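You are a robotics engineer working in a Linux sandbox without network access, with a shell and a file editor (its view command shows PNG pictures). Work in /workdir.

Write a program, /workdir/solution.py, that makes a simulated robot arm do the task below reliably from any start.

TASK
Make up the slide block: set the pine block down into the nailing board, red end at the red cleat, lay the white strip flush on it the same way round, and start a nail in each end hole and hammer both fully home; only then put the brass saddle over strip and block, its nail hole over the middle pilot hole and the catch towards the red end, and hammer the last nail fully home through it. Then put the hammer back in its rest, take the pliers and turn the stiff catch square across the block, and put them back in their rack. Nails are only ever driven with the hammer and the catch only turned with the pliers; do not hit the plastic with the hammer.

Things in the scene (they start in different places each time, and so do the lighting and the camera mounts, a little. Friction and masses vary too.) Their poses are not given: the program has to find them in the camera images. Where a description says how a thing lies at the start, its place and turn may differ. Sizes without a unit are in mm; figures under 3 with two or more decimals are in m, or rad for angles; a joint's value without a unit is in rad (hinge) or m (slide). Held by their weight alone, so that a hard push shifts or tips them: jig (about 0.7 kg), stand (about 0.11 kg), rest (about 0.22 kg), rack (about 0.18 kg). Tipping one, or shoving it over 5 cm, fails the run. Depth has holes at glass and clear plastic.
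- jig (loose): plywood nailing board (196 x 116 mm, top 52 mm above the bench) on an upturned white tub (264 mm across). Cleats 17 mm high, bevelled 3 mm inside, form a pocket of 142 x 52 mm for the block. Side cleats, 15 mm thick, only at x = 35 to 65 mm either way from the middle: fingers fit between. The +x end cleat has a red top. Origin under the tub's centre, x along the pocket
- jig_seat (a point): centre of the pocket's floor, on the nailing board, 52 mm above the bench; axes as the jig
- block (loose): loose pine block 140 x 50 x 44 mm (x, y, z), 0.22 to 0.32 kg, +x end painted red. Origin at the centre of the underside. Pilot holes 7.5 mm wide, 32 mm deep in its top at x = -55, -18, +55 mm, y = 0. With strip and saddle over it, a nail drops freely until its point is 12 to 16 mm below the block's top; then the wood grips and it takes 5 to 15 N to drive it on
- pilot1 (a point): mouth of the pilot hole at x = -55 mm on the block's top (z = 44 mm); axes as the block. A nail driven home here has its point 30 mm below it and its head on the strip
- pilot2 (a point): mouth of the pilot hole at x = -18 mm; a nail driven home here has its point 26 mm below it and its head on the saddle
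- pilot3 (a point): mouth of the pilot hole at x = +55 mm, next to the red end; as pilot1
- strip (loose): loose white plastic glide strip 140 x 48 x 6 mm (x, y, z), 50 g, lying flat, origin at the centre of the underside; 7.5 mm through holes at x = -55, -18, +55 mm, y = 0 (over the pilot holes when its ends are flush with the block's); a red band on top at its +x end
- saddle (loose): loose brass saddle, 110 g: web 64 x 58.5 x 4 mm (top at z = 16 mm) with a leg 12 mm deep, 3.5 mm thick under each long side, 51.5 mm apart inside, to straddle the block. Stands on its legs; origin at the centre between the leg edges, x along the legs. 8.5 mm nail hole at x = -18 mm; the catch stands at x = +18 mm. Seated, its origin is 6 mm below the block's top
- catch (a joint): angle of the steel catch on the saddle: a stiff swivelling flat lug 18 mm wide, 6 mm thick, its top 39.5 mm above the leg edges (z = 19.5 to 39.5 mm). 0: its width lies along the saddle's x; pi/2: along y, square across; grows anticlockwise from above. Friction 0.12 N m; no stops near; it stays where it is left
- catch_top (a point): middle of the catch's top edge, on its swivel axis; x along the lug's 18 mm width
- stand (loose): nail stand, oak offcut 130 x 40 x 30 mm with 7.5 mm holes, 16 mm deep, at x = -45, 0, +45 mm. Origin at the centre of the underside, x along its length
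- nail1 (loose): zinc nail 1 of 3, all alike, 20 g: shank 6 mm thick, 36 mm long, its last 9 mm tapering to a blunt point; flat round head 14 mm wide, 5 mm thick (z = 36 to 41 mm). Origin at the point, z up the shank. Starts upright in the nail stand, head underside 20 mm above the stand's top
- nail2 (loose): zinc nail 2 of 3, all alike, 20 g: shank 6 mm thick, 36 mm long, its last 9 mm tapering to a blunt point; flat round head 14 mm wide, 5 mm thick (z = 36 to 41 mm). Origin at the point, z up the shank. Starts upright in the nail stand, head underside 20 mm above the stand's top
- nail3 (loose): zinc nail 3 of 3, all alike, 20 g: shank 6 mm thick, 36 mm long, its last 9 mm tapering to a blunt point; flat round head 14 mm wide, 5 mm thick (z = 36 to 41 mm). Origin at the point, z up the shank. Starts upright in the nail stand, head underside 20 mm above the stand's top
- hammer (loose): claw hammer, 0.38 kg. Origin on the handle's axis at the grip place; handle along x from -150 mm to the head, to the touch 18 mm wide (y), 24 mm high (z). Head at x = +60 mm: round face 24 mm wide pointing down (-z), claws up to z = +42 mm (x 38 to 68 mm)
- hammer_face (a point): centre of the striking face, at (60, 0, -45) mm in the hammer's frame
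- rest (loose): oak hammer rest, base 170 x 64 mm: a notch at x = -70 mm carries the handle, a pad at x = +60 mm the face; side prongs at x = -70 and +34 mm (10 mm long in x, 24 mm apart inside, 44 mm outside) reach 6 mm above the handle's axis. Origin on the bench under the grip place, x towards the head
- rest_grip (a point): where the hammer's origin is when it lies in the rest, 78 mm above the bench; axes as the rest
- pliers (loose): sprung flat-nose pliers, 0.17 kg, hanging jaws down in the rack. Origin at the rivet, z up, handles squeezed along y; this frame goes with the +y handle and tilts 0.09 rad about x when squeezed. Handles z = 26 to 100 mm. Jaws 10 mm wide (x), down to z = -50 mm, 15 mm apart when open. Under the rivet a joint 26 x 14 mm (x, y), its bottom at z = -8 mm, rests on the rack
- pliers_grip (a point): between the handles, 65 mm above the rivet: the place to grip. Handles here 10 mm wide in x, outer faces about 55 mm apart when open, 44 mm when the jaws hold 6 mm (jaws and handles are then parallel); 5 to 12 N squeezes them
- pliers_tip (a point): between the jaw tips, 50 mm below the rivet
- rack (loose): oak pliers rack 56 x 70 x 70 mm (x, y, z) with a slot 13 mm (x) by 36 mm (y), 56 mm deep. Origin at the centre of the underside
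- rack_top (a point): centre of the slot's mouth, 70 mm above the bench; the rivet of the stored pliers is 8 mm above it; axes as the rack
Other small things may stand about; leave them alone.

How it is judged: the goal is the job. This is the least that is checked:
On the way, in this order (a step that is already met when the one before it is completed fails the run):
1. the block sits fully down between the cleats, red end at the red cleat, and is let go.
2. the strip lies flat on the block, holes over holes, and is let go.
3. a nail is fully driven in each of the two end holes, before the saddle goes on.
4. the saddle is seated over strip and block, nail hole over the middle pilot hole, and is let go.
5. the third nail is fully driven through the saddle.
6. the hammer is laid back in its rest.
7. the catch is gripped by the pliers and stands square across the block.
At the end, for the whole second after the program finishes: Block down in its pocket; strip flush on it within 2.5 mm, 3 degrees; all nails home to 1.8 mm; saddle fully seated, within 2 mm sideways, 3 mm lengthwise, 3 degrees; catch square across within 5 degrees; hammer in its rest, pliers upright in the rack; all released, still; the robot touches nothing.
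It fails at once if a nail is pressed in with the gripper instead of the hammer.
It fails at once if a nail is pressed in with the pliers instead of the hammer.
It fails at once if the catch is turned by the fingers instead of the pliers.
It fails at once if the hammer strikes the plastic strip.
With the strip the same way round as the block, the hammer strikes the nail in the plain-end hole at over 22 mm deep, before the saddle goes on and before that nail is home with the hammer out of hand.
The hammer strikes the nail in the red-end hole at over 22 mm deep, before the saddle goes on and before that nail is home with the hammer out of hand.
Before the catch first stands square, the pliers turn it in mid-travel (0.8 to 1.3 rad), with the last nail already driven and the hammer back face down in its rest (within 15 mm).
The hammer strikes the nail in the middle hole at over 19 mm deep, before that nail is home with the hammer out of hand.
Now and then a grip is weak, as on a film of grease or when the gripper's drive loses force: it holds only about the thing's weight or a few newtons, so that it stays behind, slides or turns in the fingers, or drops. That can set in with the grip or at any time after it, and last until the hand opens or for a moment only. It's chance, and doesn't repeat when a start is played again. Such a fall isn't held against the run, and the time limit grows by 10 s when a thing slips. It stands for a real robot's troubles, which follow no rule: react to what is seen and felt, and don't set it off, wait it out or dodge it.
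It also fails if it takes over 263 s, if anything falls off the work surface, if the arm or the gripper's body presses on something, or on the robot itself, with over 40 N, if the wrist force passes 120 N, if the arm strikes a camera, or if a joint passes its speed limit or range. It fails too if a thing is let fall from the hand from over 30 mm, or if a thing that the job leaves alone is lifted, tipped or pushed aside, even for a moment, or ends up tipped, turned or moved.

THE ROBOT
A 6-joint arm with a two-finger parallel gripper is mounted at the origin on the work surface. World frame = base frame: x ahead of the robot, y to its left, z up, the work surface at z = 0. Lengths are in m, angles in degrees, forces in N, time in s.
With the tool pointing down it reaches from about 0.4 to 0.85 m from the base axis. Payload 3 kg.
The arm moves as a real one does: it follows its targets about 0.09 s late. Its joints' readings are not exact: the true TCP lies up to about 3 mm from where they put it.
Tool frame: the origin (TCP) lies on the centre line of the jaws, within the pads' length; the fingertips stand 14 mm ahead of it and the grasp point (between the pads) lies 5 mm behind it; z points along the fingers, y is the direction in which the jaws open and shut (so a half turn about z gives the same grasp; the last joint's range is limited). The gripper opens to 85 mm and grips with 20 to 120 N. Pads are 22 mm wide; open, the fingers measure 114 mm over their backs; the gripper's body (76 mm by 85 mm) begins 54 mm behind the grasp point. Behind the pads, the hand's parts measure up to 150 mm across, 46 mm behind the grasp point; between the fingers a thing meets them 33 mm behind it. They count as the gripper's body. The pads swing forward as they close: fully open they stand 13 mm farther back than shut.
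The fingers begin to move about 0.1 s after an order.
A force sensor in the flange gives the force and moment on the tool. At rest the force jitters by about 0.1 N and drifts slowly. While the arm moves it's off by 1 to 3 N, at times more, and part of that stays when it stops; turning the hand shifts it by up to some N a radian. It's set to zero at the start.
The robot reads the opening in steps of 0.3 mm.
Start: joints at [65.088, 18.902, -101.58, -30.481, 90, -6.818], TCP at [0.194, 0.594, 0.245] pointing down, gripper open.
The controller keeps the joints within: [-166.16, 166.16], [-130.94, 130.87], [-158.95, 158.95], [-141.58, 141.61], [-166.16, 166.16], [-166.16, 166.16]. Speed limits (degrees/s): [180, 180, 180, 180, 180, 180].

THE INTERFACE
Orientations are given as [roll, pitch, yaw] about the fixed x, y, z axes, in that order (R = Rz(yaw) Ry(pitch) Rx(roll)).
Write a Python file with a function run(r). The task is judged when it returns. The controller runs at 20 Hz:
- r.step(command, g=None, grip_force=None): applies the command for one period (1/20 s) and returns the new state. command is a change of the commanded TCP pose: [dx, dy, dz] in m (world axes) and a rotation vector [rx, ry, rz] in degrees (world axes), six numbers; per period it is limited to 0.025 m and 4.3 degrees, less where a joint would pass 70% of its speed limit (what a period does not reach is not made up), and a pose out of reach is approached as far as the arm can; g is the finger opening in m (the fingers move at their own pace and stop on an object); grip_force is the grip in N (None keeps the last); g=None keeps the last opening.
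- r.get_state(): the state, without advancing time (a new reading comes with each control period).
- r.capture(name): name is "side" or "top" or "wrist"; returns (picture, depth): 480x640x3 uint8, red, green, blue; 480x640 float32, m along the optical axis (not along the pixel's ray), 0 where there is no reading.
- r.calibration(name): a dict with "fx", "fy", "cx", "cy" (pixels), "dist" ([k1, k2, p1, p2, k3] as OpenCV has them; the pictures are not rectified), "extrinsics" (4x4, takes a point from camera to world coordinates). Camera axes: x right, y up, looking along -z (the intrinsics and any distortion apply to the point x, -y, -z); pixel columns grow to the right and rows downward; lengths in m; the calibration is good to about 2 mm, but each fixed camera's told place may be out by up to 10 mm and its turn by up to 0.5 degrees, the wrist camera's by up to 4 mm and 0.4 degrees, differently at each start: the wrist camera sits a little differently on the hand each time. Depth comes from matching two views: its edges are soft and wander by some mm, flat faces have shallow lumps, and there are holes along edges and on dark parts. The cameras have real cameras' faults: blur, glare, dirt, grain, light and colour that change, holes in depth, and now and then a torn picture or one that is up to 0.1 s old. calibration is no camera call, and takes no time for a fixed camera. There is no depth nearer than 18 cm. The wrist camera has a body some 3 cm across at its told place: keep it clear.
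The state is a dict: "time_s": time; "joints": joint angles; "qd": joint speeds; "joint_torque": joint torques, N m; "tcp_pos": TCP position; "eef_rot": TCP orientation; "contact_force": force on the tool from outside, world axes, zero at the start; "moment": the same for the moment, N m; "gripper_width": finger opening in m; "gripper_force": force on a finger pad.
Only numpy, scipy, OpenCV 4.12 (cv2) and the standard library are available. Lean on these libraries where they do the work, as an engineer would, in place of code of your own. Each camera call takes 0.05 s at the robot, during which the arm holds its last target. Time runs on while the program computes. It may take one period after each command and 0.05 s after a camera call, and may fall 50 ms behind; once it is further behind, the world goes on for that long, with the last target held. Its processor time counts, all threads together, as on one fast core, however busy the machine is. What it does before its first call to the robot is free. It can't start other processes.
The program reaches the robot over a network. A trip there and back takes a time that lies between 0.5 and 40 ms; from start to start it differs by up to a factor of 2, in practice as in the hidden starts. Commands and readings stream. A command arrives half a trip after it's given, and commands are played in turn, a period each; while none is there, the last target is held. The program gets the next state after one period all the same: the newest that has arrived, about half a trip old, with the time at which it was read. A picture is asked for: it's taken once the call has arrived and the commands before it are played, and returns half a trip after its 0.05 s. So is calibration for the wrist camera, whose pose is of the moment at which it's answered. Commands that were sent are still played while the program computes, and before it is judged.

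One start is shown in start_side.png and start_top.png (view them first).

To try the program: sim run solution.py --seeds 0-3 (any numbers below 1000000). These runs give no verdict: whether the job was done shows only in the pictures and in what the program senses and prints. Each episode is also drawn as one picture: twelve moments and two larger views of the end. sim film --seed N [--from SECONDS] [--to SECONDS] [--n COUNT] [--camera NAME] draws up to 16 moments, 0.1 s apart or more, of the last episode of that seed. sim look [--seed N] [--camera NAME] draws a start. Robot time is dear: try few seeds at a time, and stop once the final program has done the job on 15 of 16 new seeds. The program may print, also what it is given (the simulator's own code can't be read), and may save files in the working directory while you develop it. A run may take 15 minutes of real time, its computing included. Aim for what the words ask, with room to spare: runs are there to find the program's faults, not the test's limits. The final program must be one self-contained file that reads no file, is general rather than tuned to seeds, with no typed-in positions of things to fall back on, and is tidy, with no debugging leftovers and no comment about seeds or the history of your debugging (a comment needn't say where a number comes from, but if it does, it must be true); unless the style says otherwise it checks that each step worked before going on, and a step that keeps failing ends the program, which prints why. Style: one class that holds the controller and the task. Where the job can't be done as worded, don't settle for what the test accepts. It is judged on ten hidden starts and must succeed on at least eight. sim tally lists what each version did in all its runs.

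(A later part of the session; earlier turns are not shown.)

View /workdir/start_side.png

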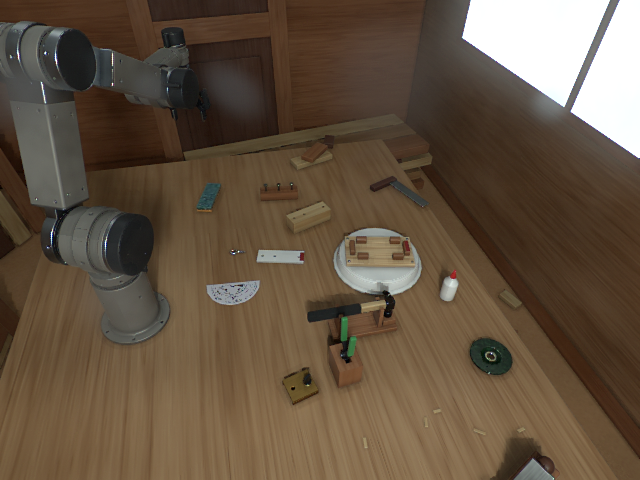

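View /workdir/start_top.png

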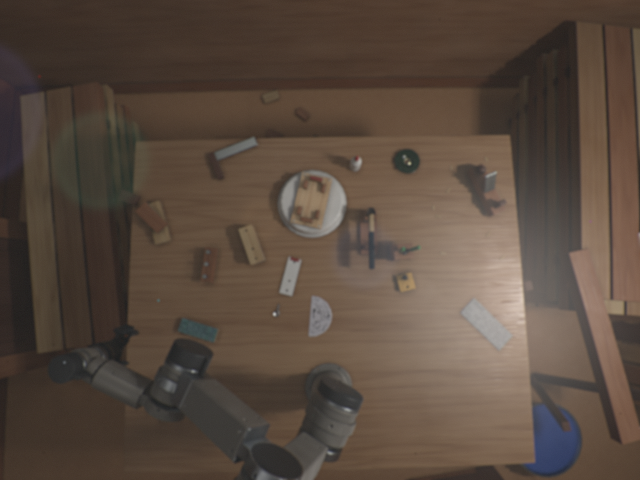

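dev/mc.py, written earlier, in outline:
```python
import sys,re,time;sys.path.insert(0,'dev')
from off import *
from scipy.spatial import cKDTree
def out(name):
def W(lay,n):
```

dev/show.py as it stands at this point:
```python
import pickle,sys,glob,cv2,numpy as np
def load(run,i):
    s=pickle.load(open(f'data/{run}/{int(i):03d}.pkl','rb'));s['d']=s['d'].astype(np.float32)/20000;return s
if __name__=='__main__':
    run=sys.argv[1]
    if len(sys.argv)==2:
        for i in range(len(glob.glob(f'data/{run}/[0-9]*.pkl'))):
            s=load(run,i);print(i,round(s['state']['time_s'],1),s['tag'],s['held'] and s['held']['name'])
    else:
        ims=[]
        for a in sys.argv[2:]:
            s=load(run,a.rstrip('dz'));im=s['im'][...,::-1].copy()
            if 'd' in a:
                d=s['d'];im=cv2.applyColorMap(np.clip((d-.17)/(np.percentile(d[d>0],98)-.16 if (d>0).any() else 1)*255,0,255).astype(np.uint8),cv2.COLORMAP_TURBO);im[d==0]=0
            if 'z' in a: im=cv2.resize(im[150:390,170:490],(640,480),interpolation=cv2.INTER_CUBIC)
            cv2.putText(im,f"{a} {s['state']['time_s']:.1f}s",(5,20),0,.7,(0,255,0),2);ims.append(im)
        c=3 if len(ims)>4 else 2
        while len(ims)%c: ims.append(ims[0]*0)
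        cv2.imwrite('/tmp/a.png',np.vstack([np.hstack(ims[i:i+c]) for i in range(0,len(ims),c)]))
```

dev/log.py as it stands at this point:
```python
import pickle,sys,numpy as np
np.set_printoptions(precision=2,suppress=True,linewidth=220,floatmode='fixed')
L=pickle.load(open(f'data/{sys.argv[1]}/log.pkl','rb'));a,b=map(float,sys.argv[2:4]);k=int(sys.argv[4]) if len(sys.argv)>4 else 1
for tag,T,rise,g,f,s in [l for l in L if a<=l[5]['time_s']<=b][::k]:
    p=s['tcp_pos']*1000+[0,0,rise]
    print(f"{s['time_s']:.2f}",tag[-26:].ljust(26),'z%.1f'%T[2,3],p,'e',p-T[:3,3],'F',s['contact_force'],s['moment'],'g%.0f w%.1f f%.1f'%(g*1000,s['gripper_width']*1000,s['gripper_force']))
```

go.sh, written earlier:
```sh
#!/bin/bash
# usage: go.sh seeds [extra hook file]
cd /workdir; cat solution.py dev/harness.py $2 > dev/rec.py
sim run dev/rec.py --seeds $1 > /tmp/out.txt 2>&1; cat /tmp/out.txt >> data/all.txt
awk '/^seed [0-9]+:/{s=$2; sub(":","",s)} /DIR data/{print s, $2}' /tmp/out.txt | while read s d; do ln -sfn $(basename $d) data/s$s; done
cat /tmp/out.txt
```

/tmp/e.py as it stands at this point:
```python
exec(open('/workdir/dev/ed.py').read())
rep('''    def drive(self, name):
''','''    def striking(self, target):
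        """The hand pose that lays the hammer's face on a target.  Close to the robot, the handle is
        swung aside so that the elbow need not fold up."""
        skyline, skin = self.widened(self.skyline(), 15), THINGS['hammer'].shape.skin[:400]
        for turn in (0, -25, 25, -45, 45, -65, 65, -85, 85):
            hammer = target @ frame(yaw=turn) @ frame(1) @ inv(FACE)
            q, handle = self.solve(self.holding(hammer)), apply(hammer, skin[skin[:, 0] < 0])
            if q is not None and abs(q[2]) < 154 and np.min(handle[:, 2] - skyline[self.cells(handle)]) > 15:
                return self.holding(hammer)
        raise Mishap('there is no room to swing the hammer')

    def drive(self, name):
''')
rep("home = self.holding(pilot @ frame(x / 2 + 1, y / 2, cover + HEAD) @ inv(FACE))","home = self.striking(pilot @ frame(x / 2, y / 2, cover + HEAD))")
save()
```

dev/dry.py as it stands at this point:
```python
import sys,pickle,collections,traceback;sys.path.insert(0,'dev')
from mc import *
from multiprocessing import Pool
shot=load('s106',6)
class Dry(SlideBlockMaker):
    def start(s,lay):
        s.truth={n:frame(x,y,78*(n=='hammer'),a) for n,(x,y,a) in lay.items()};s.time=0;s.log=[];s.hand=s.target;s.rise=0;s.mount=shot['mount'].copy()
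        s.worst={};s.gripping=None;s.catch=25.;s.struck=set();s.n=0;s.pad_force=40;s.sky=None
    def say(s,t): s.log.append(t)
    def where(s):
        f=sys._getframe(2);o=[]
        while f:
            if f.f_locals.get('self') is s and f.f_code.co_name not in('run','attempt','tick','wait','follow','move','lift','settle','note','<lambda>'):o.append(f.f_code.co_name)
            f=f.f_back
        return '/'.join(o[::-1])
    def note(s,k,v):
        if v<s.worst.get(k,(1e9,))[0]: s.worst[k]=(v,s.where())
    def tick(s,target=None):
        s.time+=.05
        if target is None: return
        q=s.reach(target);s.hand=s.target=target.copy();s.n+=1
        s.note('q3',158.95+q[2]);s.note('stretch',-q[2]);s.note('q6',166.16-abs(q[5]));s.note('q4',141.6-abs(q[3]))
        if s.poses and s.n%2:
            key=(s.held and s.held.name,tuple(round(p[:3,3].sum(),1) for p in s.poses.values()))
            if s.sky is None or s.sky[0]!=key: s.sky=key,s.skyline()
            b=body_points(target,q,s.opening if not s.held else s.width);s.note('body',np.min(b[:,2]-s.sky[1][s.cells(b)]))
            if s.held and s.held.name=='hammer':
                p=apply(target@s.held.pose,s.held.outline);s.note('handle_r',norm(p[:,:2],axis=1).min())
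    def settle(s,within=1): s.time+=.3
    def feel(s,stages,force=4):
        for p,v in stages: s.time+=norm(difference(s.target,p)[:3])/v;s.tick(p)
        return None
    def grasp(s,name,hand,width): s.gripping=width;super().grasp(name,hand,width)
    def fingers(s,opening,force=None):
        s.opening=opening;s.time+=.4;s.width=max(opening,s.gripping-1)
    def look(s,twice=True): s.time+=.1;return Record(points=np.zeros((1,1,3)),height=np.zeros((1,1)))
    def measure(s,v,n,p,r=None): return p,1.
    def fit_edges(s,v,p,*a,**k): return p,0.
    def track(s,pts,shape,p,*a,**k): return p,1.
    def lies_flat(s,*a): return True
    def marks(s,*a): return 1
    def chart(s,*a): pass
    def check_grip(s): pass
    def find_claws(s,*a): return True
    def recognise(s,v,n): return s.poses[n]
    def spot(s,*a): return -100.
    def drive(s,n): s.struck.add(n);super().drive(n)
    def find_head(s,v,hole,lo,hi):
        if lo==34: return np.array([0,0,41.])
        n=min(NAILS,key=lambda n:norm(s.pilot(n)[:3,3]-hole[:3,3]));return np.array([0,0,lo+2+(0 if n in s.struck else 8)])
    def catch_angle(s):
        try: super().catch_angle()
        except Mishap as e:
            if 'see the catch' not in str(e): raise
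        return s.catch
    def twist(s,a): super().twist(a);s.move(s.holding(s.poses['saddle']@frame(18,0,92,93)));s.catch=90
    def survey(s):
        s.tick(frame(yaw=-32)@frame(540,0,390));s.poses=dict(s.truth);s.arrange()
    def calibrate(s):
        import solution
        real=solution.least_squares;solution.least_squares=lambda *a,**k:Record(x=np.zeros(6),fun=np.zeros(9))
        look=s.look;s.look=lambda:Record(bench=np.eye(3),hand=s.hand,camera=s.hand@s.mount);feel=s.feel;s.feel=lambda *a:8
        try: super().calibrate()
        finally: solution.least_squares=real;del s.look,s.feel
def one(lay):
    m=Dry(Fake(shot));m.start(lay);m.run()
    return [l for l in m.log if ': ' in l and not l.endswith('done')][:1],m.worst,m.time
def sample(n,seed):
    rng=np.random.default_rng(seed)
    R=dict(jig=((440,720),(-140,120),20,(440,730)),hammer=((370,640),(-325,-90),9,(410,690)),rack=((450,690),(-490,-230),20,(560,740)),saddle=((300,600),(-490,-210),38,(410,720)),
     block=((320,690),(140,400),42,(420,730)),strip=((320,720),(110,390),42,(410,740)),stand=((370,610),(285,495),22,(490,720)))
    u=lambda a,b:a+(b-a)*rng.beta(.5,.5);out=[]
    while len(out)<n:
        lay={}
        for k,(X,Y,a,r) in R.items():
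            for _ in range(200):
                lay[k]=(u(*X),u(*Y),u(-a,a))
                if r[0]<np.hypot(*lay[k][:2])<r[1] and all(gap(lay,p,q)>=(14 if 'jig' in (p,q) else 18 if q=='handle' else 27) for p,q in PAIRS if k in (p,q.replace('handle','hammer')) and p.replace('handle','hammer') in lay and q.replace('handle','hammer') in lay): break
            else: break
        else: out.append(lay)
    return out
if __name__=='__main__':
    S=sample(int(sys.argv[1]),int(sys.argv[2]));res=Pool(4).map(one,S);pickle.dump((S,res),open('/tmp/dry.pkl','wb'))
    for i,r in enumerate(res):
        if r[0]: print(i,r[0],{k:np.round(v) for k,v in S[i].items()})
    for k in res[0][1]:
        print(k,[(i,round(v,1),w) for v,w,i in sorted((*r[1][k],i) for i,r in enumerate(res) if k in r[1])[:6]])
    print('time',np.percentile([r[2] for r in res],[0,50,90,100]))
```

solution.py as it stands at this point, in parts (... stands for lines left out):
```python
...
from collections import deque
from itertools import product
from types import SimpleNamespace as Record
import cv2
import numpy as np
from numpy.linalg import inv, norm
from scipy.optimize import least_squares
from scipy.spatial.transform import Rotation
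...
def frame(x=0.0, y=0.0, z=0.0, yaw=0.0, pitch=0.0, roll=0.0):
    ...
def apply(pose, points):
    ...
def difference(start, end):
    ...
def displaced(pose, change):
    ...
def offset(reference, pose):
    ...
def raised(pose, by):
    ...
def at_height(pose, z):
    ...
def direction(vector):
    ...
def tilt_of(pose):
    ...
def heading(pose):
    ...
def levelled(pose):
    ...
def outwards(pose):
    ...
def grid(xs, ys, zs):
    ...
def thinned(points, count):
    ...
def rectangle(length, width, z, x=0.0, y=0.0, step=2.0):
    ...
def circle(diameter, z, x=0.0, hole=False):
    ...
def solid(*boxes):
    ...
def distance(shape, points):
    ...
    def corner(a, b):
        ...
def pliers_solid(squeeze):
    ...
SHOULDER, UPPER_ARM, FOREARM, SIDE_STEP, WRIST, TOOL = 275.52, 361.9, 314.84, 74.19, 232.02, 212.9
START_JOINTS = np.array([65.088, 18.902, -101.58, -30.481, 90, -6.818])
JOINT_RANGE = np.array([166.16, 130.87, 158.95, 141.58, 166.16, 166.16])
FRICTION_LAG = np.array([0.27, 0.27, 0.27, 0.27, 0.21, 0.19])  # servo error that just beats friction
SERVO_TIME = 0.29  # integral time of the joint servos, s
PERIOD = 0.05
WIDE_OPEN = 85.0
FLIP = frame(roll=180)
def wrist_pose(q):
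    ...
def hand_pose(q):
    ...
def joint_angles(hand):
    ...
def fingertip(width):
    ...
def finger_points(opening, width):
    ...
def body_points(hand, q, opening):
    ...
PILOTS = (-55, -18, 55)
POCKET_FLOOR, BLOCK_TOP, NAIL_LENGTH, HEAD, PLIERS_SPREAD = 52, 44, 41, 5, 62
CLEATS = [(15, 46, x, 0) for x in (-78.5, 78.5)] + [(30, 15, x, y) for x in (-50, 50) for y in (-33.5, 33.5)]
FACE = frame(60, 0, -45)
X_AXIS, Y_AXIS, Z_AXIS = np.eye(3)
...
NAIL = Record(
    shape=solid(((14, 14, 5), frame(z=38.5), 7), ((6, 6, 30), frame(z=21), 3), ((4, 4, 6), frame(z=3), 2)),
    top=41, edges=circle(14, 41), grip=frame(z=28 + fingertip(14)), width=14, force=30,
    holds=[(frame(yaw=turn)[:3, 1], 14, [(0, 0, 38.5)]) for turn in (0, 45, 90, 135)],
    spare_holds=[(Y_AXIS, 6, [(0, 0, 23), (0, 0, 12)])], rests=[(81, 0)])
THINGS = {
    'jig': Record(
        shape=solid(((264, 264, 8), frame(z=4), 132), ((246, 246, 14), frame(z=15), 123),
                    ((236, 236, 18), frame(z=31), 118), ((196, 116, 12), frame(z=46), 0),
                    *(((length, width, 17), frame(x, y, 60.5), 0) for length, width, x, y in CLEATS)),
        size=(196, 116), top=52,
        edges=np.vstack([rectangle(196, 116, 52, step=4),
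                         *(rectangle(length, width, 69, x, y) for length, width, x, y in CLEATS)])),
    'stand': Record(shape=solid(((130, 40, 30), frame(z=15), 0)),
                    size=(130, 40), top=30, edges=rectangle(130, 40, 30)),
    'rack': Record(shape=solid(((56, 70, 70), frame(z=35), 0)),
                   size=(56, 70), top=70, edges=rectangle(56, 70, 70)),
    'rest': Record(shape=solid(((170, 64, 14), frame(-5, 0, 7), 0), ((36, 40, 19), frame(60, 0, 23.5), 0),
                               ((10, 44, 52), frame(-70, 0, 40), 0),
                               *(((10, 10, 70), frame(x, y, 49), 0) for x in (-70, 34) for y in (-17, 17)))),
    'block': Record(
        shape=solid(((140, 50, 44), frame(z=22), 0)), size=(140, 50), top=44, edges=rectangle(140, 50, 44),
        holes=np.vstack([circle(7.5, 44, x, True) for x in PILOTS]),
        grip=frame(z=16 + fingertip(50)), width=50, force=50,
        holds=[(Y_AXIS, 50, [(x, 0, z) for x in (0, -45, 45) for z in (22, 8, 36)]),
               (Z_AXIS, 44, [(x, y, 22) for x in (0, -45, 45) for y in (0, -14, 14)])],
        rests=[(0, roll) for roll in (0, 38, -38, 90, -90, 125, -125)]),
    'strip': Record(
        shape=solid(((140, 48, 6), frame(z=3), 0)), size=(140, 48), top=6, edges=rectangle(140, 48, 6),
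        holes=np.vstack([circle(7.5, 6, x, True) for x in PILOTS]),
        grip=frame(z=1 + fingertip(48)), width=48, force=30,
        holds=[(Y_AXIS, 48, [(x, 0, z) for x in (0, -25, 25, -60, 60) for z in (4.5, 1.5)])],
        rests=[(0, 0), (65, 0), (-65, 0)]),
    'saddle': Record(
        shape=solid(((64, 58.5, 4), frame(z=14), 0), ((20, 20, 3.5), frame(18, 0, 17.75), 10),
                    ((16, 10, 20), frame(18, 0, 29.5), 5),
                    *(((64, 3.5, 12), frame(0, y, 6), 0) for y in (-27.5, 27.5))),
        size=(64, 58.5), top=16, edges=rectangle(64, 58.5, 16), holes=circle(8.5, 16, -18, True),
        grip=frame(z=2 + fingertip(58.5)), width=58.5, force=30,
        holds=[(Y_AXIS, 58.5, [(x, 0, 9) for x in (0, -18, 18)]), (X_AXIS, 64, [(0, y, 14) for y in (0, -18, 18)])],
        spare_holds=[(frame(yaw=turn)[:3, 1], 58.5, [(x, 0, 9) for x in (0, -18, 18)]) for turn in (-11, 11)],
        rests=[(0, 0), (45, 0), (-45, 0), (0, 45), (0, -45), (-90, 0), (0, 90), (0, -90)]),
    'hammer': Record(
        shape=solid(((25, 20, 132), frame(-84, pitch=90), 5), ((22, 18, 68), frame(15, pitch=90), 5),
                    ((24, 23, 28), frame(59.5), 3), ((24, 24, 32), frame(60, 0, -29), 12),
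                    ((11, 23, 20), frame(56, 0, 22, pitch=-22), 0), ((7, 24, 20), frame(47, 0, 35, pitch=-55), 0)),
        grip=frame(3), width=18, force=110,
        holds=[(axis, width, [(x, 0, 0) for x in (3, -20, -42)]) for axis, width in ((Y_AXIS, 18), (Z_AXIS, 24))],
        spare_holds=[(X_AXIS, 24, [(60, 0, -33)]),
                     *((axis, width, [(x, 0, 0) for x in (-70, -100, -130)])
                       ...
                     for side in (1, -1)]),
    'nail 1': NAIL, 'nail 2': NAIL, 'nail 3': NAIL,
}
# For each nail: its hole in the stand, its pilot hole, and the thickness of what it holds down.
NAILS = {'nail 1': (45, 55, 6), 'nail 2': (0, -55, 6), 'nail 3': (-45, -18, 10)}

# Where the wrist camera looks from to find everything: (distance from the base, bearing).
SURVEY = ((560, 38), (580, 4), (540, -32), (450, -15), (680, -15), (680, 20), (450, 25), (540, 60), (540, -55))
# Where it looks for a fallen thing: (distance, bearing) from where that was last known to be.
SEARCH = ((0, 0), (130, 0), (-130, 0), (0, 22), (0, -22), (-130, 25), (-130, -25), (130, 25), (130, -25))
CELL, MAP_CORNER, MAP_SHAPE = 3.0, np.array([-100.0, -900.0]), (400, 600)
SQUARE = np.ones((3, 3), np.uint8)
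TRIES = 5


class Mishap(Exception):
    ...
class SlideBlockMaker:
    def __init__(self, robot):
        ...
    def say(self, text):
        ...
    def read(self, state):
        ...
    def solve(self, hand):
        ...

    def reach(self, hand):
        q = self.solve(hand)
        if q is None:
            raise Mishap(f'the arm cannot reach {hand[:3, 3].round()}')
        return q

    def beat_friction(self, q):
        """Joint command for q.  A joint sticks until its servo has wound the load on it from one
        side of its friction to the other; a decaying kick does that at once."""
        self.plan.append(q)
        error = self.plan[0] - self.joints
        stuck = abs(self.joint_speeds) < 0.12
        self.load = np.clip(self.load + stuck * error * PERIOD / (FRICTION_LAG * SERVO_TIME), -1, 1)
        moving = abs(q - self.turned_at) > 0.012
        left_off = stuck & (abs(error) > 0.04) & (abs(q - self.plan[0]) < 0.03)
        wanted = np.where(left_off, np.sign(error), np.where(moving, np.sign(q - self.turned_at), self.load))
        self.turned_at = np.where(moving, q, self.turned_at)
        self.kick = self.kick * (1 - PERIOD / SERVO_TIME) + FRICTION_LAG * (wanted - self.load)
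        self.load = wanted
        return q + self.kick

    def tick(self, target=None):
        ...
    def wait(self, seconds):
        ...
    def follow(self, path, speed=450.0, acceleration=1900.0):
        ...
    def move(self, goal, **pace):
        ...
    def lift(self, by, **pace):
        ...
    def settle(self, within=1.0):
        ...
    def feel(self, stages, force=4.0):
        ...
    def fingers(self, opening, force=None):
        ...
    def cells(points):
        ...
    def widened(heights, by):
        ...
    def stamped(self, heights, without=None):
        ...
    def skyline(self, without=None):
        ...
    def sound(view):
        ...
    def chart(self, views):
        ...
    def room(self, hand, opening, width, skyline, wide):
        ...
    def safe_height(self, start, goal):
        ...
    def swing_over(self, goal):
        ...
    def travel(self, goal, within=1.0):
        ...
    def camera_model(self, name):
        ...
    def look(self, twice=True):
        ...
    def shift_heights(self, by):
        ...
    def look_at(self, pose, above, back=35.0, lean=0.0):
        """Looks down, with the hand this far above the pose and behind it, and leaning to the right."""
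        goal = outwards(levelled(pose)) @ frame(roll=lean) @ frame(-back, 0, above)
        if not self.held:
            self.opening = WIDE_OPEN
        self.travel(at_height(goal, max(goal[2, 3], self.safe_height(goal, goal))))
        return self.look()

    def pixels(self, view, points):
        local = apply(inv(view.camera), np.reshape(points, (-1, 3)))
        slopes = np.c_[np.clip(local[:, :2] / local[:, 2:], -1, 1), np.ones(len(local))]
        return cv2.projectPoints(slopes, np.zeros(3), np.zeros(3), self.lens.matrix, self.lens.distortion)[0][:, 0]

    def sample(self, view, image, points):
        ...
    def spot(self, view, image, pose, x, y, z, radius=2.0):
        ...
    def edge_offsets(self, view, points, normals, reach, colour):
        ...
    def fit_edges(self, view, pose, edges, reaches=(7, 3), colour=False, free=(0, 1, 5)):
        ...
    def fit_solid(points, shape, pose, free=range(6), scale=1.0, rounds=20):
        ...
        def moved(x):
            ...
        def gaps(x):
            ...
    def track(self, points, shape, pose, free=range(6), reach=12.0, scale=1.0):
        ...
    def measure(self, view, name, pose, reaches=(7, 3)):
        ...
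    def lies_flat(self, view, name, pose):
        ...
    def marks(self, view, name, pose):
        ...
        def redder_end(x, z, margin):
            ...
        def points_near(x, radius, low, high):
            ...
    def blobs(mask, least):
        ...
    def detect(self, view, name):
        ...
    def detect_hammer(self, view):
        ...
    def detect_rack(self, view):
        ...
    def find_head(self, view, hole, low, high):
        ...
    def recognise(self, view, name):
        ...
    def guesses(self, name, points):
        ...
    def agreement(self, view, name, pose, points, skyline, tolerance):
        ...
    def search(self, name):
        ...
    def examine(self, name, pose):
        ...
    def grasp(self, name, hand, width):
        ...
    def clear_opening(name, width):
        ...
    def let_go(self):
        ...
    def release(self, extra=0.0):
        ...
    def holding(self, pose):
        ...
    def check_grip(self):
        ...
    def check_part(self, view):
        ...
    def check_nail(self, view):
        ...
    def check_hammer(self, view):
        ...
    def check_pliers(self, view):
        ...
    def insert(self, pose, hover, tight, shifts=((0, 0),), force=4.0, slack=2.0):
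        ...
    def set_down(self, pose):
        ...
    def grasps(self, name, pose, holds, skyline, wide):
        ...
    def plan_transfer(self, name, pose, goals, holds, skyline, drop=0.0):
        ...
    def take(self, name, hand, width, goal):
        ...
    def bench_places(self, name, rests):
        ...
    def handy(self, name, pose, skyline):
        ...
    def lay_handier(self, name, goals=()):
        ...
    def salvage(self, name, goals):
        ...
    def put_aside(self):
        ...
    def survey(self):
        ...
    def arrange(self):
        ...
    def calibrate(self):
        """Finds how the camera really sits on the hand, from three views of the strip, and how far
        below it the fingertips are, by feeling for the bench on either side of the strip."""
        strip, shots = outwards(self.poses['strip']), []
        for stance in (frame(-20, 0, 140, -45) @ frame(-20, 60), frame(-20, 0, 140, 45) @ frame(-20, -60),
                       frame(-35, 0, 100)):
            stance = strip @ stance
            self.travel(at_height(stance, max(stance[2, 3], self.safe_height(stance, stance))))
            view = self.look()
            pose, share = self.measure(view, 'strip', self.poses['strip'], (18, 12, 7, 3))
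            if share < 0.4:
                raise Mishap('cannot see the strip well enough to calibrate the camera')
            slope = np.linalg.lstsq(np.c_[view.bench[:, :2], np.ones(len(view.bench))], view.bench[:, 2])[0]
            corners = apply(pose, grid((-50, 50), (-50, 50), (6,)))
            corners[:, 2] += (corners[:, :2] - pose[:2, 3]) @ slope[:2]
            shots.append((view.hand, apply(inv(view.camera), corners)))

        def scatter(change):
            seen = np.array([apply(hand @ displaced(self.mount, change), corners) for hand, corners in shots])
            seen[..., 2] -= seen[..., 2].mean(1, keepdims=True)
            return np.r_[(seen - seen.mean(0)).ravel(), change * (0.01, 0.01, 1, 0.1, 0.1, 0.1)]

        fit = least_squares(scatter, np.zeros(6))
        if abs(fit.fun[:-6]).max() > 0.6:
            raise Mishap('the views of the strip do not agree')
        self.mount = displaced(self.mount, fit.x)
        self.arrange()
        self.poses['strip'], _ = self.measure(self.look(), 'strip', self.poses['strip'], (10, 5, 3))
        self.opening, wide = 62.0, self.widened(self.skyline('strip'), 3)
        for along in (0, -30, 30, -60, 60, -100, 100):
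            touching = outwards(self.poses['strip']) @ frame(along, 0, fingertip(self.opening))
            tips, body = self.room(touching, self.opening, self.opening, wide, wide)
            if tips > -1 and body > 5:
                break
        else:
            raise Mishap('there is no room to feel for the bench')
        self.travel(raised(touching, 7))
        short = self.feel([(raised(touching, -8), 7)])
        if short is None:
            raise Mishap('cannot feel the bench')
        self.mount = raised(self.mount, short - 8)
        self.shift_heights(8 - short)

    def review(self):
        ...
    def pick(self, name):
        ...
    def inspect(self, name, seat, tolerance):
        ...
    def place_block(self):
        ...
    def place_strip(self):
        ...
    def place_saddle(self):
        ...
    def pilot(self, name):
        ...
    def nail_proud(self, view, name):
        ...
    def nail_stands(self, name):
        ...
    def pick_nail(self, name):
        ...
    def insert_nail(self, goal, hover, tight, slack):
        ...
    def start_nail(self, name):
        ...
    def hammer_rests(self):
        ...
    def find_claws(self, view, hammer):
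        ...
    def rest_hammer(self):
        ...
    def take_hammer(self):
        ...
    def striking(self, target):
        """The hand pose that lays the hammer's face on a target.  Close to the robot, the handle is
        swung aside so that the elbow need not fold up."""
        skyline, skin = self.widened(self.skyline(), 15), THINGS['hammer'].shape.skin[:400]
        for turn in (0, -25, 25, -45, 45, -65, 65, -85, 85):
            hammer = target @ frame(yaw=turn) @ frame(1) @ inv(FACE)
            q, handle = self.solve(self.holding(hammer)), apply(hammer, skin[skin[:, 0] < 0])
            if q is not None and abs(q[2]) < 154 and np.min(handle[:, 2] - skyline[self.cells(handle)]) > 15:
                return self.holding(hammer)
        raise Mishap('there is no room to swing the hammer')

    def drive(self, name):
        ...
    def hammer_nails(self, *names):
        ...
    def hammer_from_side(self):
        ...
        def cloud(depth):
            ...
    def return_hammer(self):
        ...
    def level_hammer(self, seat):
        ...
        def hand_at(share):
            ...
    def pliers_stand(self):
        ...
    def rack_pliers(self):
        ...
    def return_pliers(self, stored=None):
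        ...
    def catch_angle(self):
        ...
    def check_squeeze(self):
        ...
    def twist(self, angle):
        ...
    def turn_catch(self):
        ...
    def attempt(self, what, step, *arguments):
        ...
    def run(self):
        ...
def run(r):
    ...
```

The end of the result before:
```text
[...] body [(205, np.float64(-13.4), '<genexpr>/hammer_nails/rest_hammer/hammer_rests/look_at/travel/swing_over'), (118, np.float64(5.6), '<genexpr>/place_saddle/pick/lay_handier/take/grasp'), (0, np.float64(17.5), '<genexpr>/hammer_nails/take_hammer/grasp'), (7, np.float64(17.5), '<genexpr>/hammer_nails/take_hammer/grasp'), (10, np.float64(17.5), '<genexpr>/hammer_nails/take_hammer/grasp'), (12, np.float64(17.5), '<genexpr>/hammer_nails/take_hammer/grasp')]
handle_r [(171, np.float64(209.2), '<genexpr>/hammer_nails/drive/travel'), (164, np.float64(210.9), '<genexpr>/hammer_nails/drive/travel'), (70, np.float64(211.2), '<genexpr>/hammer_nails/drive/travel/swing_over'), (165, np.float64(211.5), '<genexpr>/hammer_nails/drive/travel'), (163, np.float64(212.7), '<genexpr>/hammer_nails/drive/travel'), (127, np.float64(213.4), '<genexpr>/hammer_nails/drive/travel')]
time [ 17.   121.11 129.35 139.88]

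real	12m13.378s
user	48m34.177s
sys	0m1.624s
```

```bash
cd /workdir && cat > /tmp/e.py <<'EOF'
exec(open('/workdir/dev/ed.py').read())
rep('''    def beat_friction(self, q):
''','''    def comfortable(self, hand):
        """Whether the arm reaches this pose with its elbow well short of folding up."""
        q = self.solve(hand)
        return q is not None and abs(q[2]) < JOINT_RANGE[2] - 5

    def beat_friction(self, q):
''')
rep('''        goal = outwards(levelled(pose)) @ frame(roll=lean) @ frame(-back, 0, above)
        if not self.held:
            self.opening = WIDE_OPEN
        self.travel(at_height(goal, max(goal[2, 3], self.safe_height(goal, goal))))
        return self.look()
''','''        if not self.held:
            self.opening = WIDE_OPEN
        return self.look_from(outwards(levelled(pose)) @ frame(roll=lean) @ frame(-back, 0, above))

    def look_from(self, hand):
        """Looks from a hand pose, moved out and up as far as the elbow and the things below require."""
        away = np.r_[hand[:2, 3] / norm(hand[:2, 3]), 1, 0, 0, 0]
        hand = next(filter(self.comfortable, (displaced(hand, step * away) for step in range(0, 60, 2))), hand)
        self.travel(at_height(hand, max(hand[2, 3], self.safe_height(hand, hand))))
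        return self.look()
''')
rep('''            stance = strip @ stance
            self.travel(at_height(stance, max(stance[2, 3], self.safe_height(stance, stance))))
            view = self.look()
''','''            view = self.look_from(strip @ stance)
''')
rep('''            q, handle = self.solve(self.holding(hammer)), apply(hammer, skin[skin[:, 0] < 0])
            if q is not None and abs(q[2]) < 154 and np.min(handle[:, 2] - skyline[self.cells(handle)]) > 15:
                return self.holding(hammer)
''','''            hand, handle = self.holding(hammer), apply(hammer, skin[skin[:, 0] < 0])
            if self.comfortable(hand) and np.min(handle[:, 2] - skyline[self.cells(handle)]) > 15:
                return hand
''')
save()
EOF
python3 /tmp/e.py; awk 'length>120{print FILENAME": "FNR}' solution.py
cp /tmp/dry.pkl /tmp/dry1.pkl
python3 - <<'EOF'
s=open('/workdir/dev/dry.py').read()
s=s.replace("S=sample(int(sys.argv[1]),int(sys.argv[2]));","S0,r0=pickle.load(open('/tmp/dry1.pkl','rb'));S=[l for l,r in zip(S0,r0) if r[0] or r[1]['q3'][0]<4]+sample(int(sys.argv[1]),int(sys.argv[2]));")
s=s.replace("s.n%2:","s.n%3==0:").replace("round(v,1),w)","round(float(v),1),w[10:])")
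open('/workdir/dev/dry.py','w').write(s)
EOF
export OMP_NUM_THREADS=1 OPENBLAS_NUM_THREADS=1; time python3 dev/dry.py 240 2
```

```text
q3 [(10, 3.7, 'calibrate/travel'), (9, 4.7, 'place_saddle/pick/lay_handier/set_down/travel'), (182, 4.8, 'hammer_nails/drive'), (179, 4.8, 'hammer_nails/drive'), (26, 4.9, 'hammer_nails/drive'), (188, 4.9, 'hammer_nails/drive')]
stretch [(180, 65.5, 'turn_catch/catch_angle/travel/swing_over'), (185, 68.1, 'turn_catch/catch_angle/travel/swing_over'), (60, 68.6, 'turn_catch/catch_angle/travel/swing_over'), (200, 69.6, 'turn_catch/catch_angle/travel/swing_over'), (160, 69.9, 'start_nail/insert_nail/insert/swing_over'), (75, 70.0, 'calibrate/look_from/travel/swing_over')]
q6 [(140, 18.5, 'place_saddle/pick/lay_handier/take/grasp/swing_over'), (25, 22.3, 'place_saddle/pick/lay_handier/set_down/travel'), (188, 22.3, 'place_saddle/pick/lay_handier/set_down/travel/swing_over'), (97, 22.5, 'place_saddle/pick/lay_handier/set_down/travel'), (131, 25.1, 'place_saddle/pick/lay_handier/set_down/travel'), (159, 25.6, 'turn_catch/catch_angle/travel/swing_over')]
q4 [(41, 17.8, 'place_saddle/pick/lay_handier/take/grasp'), (9, 30.3, 'place_saddle/pick/lay_handier/set_down'), (10, 30.7, 'calibrate/travel'), (8, 35.3, 'place_saddle/pick/grasp'), (1, 35.3, 'place_saddle/pick/grasp'), (11, 35.3, 'place_saddle/pick/grasp')]
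body [(158, 5.5, 'place_saddle/pick/lay_handier/take'), (130, 12.5, 'place_saddle/pick/grasp/swing_over'), (206, 12.6, 'place_block/review/look_at/look_from/travel/swing_over'), (101, 14.2, 'place_strip/pick/grasp'), (0, 17.5, 'hammer_nails/take_hammer/grasp'), (11, 17.5, 'hammer_nails/take_hammer/grasp')]
handle_r [(26, 206.7, 'hammer_nails/drive/travel/swing_over'), (188, 208.1, 'hammer_nails/drive/travel/swing_over'), (210, 210.1, 'hammer_nails/drive/travel'), (152, 212.1, 'hammer_nails/drive/travel/swing_over'), (182, 213.9, 'hammer_nails/return_hammer/insert/swing_over'), (207, 214.5, 'hammer_nails/drive/travel/swing_over')]
time [112.11 120.96 126.35 139.18]

real	2m46.624s
user	10m44.977s
sys	0m1.536s
```

```bash
cd /workdir && cat > dev/cov.py <<'EOF'
import sys,pickle,collections;sys.path.insert(0,'dev')
from mc import *
m,v=at('s106',2)
free=cv2.morphologyEx((v.depth>300).astype(np.uint8),cv2.MORPH_CLOSE,np.ones((9,9),np.uint8));free=cv2.erode(free,np.ones((7,7),np.uint8),borderValue=0)
S=pickle.load(open('/tmp/dry.pkl','rb'))[0]+pickle.load(open('/tmp/dry1.pkl','rb'))[0]
P={n:rectangle(*THINGS[n].size,THINGS[n].top,step=8)[:,:3] for n in('jig','block','strip','stand','saddle','rack')};P['hammer']=np.array([(x,0,90) for x in range(-60,70,10)]+[(48,0,120)]);P['rack']=np.vstack([P['rack'],[(0,30,178),(0,-30,178)]])
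C=collections.Counter()
for l in S:
    for n in P:
        x,y,a=l[n];p=apply(frame(x,y,0,a),P[n]);ok=[]
        for i,(r,b) in enumerate(SURVEY):
            u=m.pixels(Record(camera=frame(yaw=b)@frame(r,0,390)@m.mount),p).round().astype(int)
            if (u>=0).all() and (u<(640,480)).all() and free[u[:,1],u[:,0]].all(): ok.append(i)
        C[n,min(len(ok),2),'first3' if ok and ok[0]<3 else 'later']+=1
        if not ok:print(n,np.round(l[n]))
print(*sorted(C.items()),sep='\n')
EOF
python3 dev/cov.py; dev/go.sh 116 | grep -v ": done$"
```

```text
rack [ 567. -474.   20.]
rack [ 561. -475.  -16.]
rack [ 548. -490.  -19.]
rack [ 526. -484.   -1.]
rack [ 583. -430.   19.]
rack [ 538. -471.    6.]
rack [ 539. -465.    5.]
rack [ 565. -435.   19.]
rack [ 524. -488.   14.]
rack [ 582. -441.   20.]
rack [ 511. -485.    4.]
rack [ 530. -462.   20.]
rack [ 528. -485.   16.]
rack [ 580. -444.  -20.]
rack [ 551. -490.    6.]
rack [ 558. -461.  -16.]
rack [ 526. -468.    1.]
rack [ 542. -466.  -11.]
rack [ 526. -489.   19.]
rack [ 560. -468.   -5.]
rack [ 595. -439.   12.]
rack [ 548. -450.   17.]
rack [ 554. -488.   -0.]
rack [ 543. -485.   10.]
rack [ 567. -450.  -10.]
rack [ 565. -460.  -19.]
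rack [ 523. -469.   12.]
rack [ 585. -452.  -18.]
rack [ 560. -452.  -10.]
rack [ 547. -477.   -4.]
rack [ 550. -466.   14.]
rack [ 517. -490.   12.]
rack [ 560. -461.   -4.]
rack [ 569. -448.  -20.]
rack [ 587. -439.   -8.]
rack [ 555. -457.   20.]
rack [ 527. -487.  -14.]
rack [ 567. -474.   20.]
rack [ 527. -489.  -11.]
rack [ 520. -487.   -0.]
rack [ 573. -466.   -1.]
rack [ 530. -489.  -13.]
rack [ 535. -464.   10.]
rack [ 541. -490.  -15.]
rack [ 554. -471.    6.]
rack [ 575. -462.  -11.]
rack [ 504. -488.   20.]
rack [ 547. -479.    2.]
rack [ 528. -490.   -4.]
rack [ 564. -472.   11.]
rack [ 561. -475.  -16.]
rack [ 533. -465.   -1.]
rack [ 544. -463.  -14.]
rack [ 592. -442.  -17.]
rack [ 548. -475.   13.]
rack [ 542. -488.  -16.]
rack [ 537. -476.  -19.]
rack [ 536. -488.   13.]
rack [ 588. -445.    3.]
rack [ 554. -472.    4.]
rack [ 524. -490.  -18.]
(('block', 1, 'later'), 32)
(('block', 2, 'first3'), 444)
(('block', 2, 'later'), 17)
(('hammer', 1, 'later'), 15)
(('hammer', 2, 'first3'), 468)
(('hammer', 2, 'later'), 10)
(('jig', 1, 'first3'), 67)
(('jig', 1, 'later'), 135)
(('jig', 2, 'first3'), 173)
(('jig', 2, 'later'), 118)
(('rack', 0, 'later'), 61)
(('rack', 1, 'first3'), 4)
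(('rack', 1, 'later'), 99)
(('rack', 2, 'first3'), 324)
(('rack', 2, 'later'), 5)
(('saddle', 2, 'first3'), 484)
(('saddle', 2, 'later'), 9)
(('stand', 2, 'first3'), 467)
(('stand', 2, 'later'), 26)
(('strip', 1, 'later'), 10)
(('strip', 2, 'first3'), 454)
(('strip', 2, 'later'), 29)
seed 116: ran (152.39 s, 2.01 s of it while the program computed)
  peaks (forces smoothed over 0.04 s; joint_speed as a share of its limit): {'wrist_N': 32.17, 'joint_speed': 0.53}
  printed:
    DIR data/run_227979_15870
     29.1 s: the block lies flat, 0.2 mm from its place
     37.2 s: the strip lies flat, 0.4 mm from its place
     48.3 s: nail 1 stands 8.5 mm proud
     58.9 s: nail 2 stands 8.6 mm proud
     69.4 s: nail 1 stands 0.0 mm proud
     75.0 s: nail 2 stands 0.0 mm proud
     91.5 s: the saddle lies flat, 0.2 mm from its place
    102.5 s: nail 3 stands 5.0 mm proud
    107.2 s: hammering the middle nail: the hammer has turned in the fingers
    118.0 s: nail 3 stands 0.3 mm proud
    126.2 s: the catch stands at 31.2 degrees
    138.7 s: the catch stands at 93.3 degrees
    144.2 s: the catch stands at 88.8 degrees
    150.9 s: the slide block is made up
seed 116 drawn, picture: /workdir/pics/film_58_116.png
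1 run
```

```bash
cd /workdir && cat > /tmp/e.py <<'EOF'
exec(open('/workdir/dev/ed.py').read())
rep('''SURVEY = ((560, 38), (580, 4), (540, -32), (450, -15), (680, -15), (680, 20), (450, 25), (540, 60), (540, -55))
''','''SURVEY = ((560, 38), (580, 4), (540, -32), (450, -15), (680, -40), (680, -12), (680, 20), (450, 25),
          (540, 60), (540, -55))
''')
save()
EOF
python3 /tmp/e.py; python3 dev/cov.py | tail -22; python3 dev/show.py s116 | grep -n "drive" | head -20; python3 dev/log.py s116 70.5 74.0 2 | cut -c1-150
```

```text
(('block', 1, 'later'), 32)
(('block', 2, 'first3'), 444)
(('block', 2, 'later'), 17)
(('hammer', 1, 'later'), 7)
(('hammer', 2, 'first3'), 468)
(('hammer', 2, 'later'), 18)
(('jig', 1, 'first3'), 57)
(('jig', 1, 'later'), 129)
(('jig', 2, 'first3'), 183)
(('jig', 2, 'later'), 124)
(('rack', 1, 'later'), 72)
(('rack', 2, 'first3'), 328)
(('rack', 2, 'later'), 93)
(('saddle', 2, 'first3'), 484)
(('saddle', 2, 'later'), 9)
(('stand', 2, 'first3'), 467)
(('stand', 2, 'later'), 26)
(('strip', 1, 'later'), 10)
(('strip', 2, 'first3'), 454)
(('strip', 2, 'later'), 29)
47:46 65.4 <genexpr>/attempt/hammer_nails/drive/check_grip/look hammer
48:47 65.8 <genexpr>/attempt/hammer_nails/drive/check_grip/look hammer
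49:48 66.4 <genexpr>/attempt/hammer_nails/drive/check_grip/look hammer
50:49 67.1 <genexpr>/attempt/hammer_nails/drive/check_grip/look hammer
51:50 67.8 <genexpr>/attempt/hammer_nails/drive/check_grip/look hammer
52:51 69.4 <genexpr>/attempt/hammer_nails/drive/look hammer
53:52 69.5 <genexpr>/attempt/hammer_nails/drive/look hammer
54:53 70.7 <genexpr>/attempt/hammer_nails/drive/check_grip/look hammer
55:54 71.1 <genexpr>/attempt/hammer_nails/drive/check_grip/look hammer
56:55 71.8 <genexpr>/attempt/hammer_nails/drive/check_grip/look hammer
57:56 72.5 <genexpr>/attempt/hammer_nails/drive/check_grip/look hammer
58:57 73.1 <genexpr>/attempt/hammer_nails/drive/check_grip/look hammer
59:58 75.0 <genexpr>/attempt/hammer_nails/drive/look hammer
60:59 75.1 <genexpr>/attempt/hammer_nails/drive/look hammer
85:84 114.7 <genexpr>/attempt/hammer_nails/drive/check_grip/look hammer
86:85 115.1 <genexpr>/attempt/hammer_nails/drive/check_grip/look hammer
87:86 115.8 <genexpr>/attempt/hammer_nails/drive/check_grip/look hammer
88:87 116.5 <genexpr>/attempt/hammer_nails/drive/check_grip/look hammer
89:88 118.0 <genexpr>/attempt/hammer_nails/drive/look hammer
90:89 118.1 <genexpr>/attempt/hammer_nails/drive/look hammer
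70.51 ls/drive/swing_over/follow z201.1 [381.44 -30.20 202.83] e [10.29 11.76  1.73] F [-0.69 -1.44 -4.00] [-0.14  0.13  0.00] g4 w16.0 f107.5
70.61 ls/drive/swing_over/follow z200.8 [374.66 -38.39 202.23] e [5.91 6.30 1.42] F [-0.81 -1.36 -3.81] [-0.16  0.15  0.01] g4 w16.0 f107.5
70.79 er_nails/drive/move/follow z189.3 [370.17 -42.82 200.84] e [ 1.43  1.86 11.53] F [ 0.79 -1.30 -0.75] [-0.13  0.06 -0.00] g4 w16.0 f107.5
70.89 er_nails/drive/move/follow z177.8 [369.98 -43.25 191.67] e [ 1.24  1.43 13.86] F [ 0.70 -1.19 -2.35] [-0.12  0.03 -0.00] g4 w16.0 f107.5
70.99 attempt/hammer_nails/drive z177.8 [369.59 -43.30 180.73] e [0.85 1.38 2.92] F [ 0.23 -0.93 -5.12] [-0.11  0.09  0.01] g4 w16.0 f107.5
71.17 er_nails/drive/move/follow z162.3 [369.46 -43.87 177.53] e [ 0.72  0.82 15.27] F [ 0.25 -1.71 -1.33] [-0.10  0.05 -0.01] g4 w16.0 f107.5
71.28 attempt/hammer_nails/drive z156.8 [369.64 -44.16 166.34] e [0.90 0.52 9.53] F [-0.37 -1.79 -4.16] [-0.12  0.06  0.01] g4 w16.0 f107.5
71.38 attempt/hammer_nails/drive z156.8 [369.57 -44.45 158.64] e [0.83 0.23 1.83] F [ 0.10 -1.19  2.88] [ 0.16 -0.14  0.00] g4 w16.0 f108.2
71.47 er_nails/drive/move/follow z165.3 [369.58 -44.60 158.07] e [ 0.84  0.09 -7.24] F [-0.72 -0.91 -0.88] [ 0.13 -0.00  0.01] g4 w16.0 f108.1
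71.58 er_nails/drive/move/follow z173.8 [368.29 -44.27 163.38] e [ -0.45   0.41 -10.43] F [-0.26 -1.33 -5.49] [-0.10  0.09  0.01] g4 w16.0 f107.6
71.67 attempt/hammer_nails/drive z173.8 [367.71 -44.07 170.66] e [-1.03  0.61 -3.15] F [ 0.82 -0.64 -3.00] [-0.09  0.07  0.01] g4 w16.0 f107.6
71.87 er_nails/drive/move/follow z158.3 [368.21 -44.12 172.56] e [-0.54  0.56 14.31] F [-0.10 -0.62 -1.87] [-0.11  0.13  0.02] g4 w16.0 f107.6
71.97 attempt/hammer_nails/drive z152.8 [369.20 -44.43 161.86] e [0.46 0.25 9.05] F [ 0.26 -2.05 -3.68] [-0.11  0.06  0.00] g4 w16.0 f107.6
72.07 attempt/hammer_nails/drive z152.8 [369.55 -44.82 154.65] e [ 0.80 -0.13  1.84] F [ 0.01 -2.94 -0.78] [-0.10 -0.06 -0.02] g4 w16.0 f108.0
72.17 er_nails/drive/move/follow z162.2 [369.44 -44.91 154.02] e [ 0.70 -0.23 -8.22] F [-0.46 -1.73 -5.49] [-0.11  0.09 -0.00] g4 w16.0 f107.9
72.27 er_nails/drive/move/follow z171.7 [368.62 -44.68 160.57] e [ -0.12   0.01 -11.11] F [ 0.00 -0.49 -4.38] [-0.10  0.09  0.00] g4 w16.0 f107.6
72.37 attempt/hammer_nails/drive z171.7 [368.35 -44.59 169.19] e [-0.40  0.09 -2.48] F [-0.11 -1.21 -3.31] [-0.08  0.05  0.01] g4 w16.0 f107.6
72.55 er_nails/drive/move/follow z156.1 [368.47 -44.49 170.79] e [-0.28  0.19 14.67] F [-1.45 -1.05 -2.14] [-0.07  0.09 -0.02] g4 w16.0 f107.6
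72.65 attempt/hammer_nails/drive z150.7 [369.35 -44.76 159.91] e [ 0.61 -0.07  9.23] F [-0.08 -0.56 -3.03] [-0.13  0.06  0.01] g4 w16.0 f107.6
72.75 attempt/hammer_nails/drive z150.7 [369.70 -45.04 152.69] e [ 0.96 -0.36  2.01] F [ 0.46 -1.80  1.78] [-0.11 -0.06 -0.03] g4 w16.0 f108.2
72.85 er_nails/drive/move/follow z160.9 [369.90 -45.11 152.43] e [ 1.16 -0.42 -8.50] F [-0.96 -2.71 -2.51] [-0.19  0.12 -0.00] g4 w16.0 f108.2
72.95 er_nails/drive/move/follow z171.2 [368.63 -44.67 159.09] e [ -0.12   0.01 -12.09] F [ 0.17 -1.17 -5.52] [-0.10  0.08  0.02] g4 w16.0 f107.6
73.05 attempt/hammer_nails/drive z171.2 [368.27 -44.56 168.45] e [-0.48  0.12 -2.73] F [ 0.27 -0.74 -2.66] [-0.08  0.07  0.00] g4 w16.0 f107.6
73.24 er_nails/drive/move/follow z155.6 [368.42 -44.46 170.27] e [-0.32  0.22 14.65] F [ 0.17 -1.57 -1.57] [-0.08  0.11  0.00] g4 w16.0 f107.6
73.34 attempt/hammer_nails/drive z150.2 [369.30 -44.76 159.37] e [ 0.56 -0.08  9.20] F [ 0.62 -0.76 -3.87] [-0.12  0.06 -0.00] g4 w16.0 f107.6
73.44 attempt/hammer_nails/drive z150.2 [369.58 -44.99 152.06] e [ 0.83 -0.30  1.88] F [-1.10 -3.44  4.63] [-0.21  0.16  0.03] g4 w16.0 f108.4
73.54 ils/drive/lift/move/follow z161.2 [370.00 -45.14 152.08] e [ 1.26 -0.46 -9.10] F [-0.88 -1.59 -1.48] [0.04 0.12 0.03] g4 w16.0 f108.3
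73.64 ils/drive/lift/move/follow z172.2 [368.64 -44.67 159.21] e [ -0.10   0.01 -12.97] F [-0.68 -1.23 -4.05] [-0.11  0.08 -0.01] g4 w16.0 f107.5
73.74 wing_over/lift/move/follow z179.6 [368.31 -44.55 169.63] e [-0.43  0.13 -9.97] F [ 0.74 -1.52 -3.28] [-0.09  0.06 -0.02] g4 w16.0 f107.6
73.84 wing_over/lift/move/follow z193.4 [367.82 -44.41 176.93] e [ -0.93   0.27 -16.46] F [-0.13 -1.40 -4.34] [-0.12  0.09 -0.00] g4 w16.0 f107.5
73.94 wing_over/lift/move/follow z200.8 [367.55 -44.33 188.59] e [ -1.19   0.36 -12.22] F [ 0.99 -0.55 -3.32] [-0.12  0.08  0.00] g4 w16.0 f107.6
```

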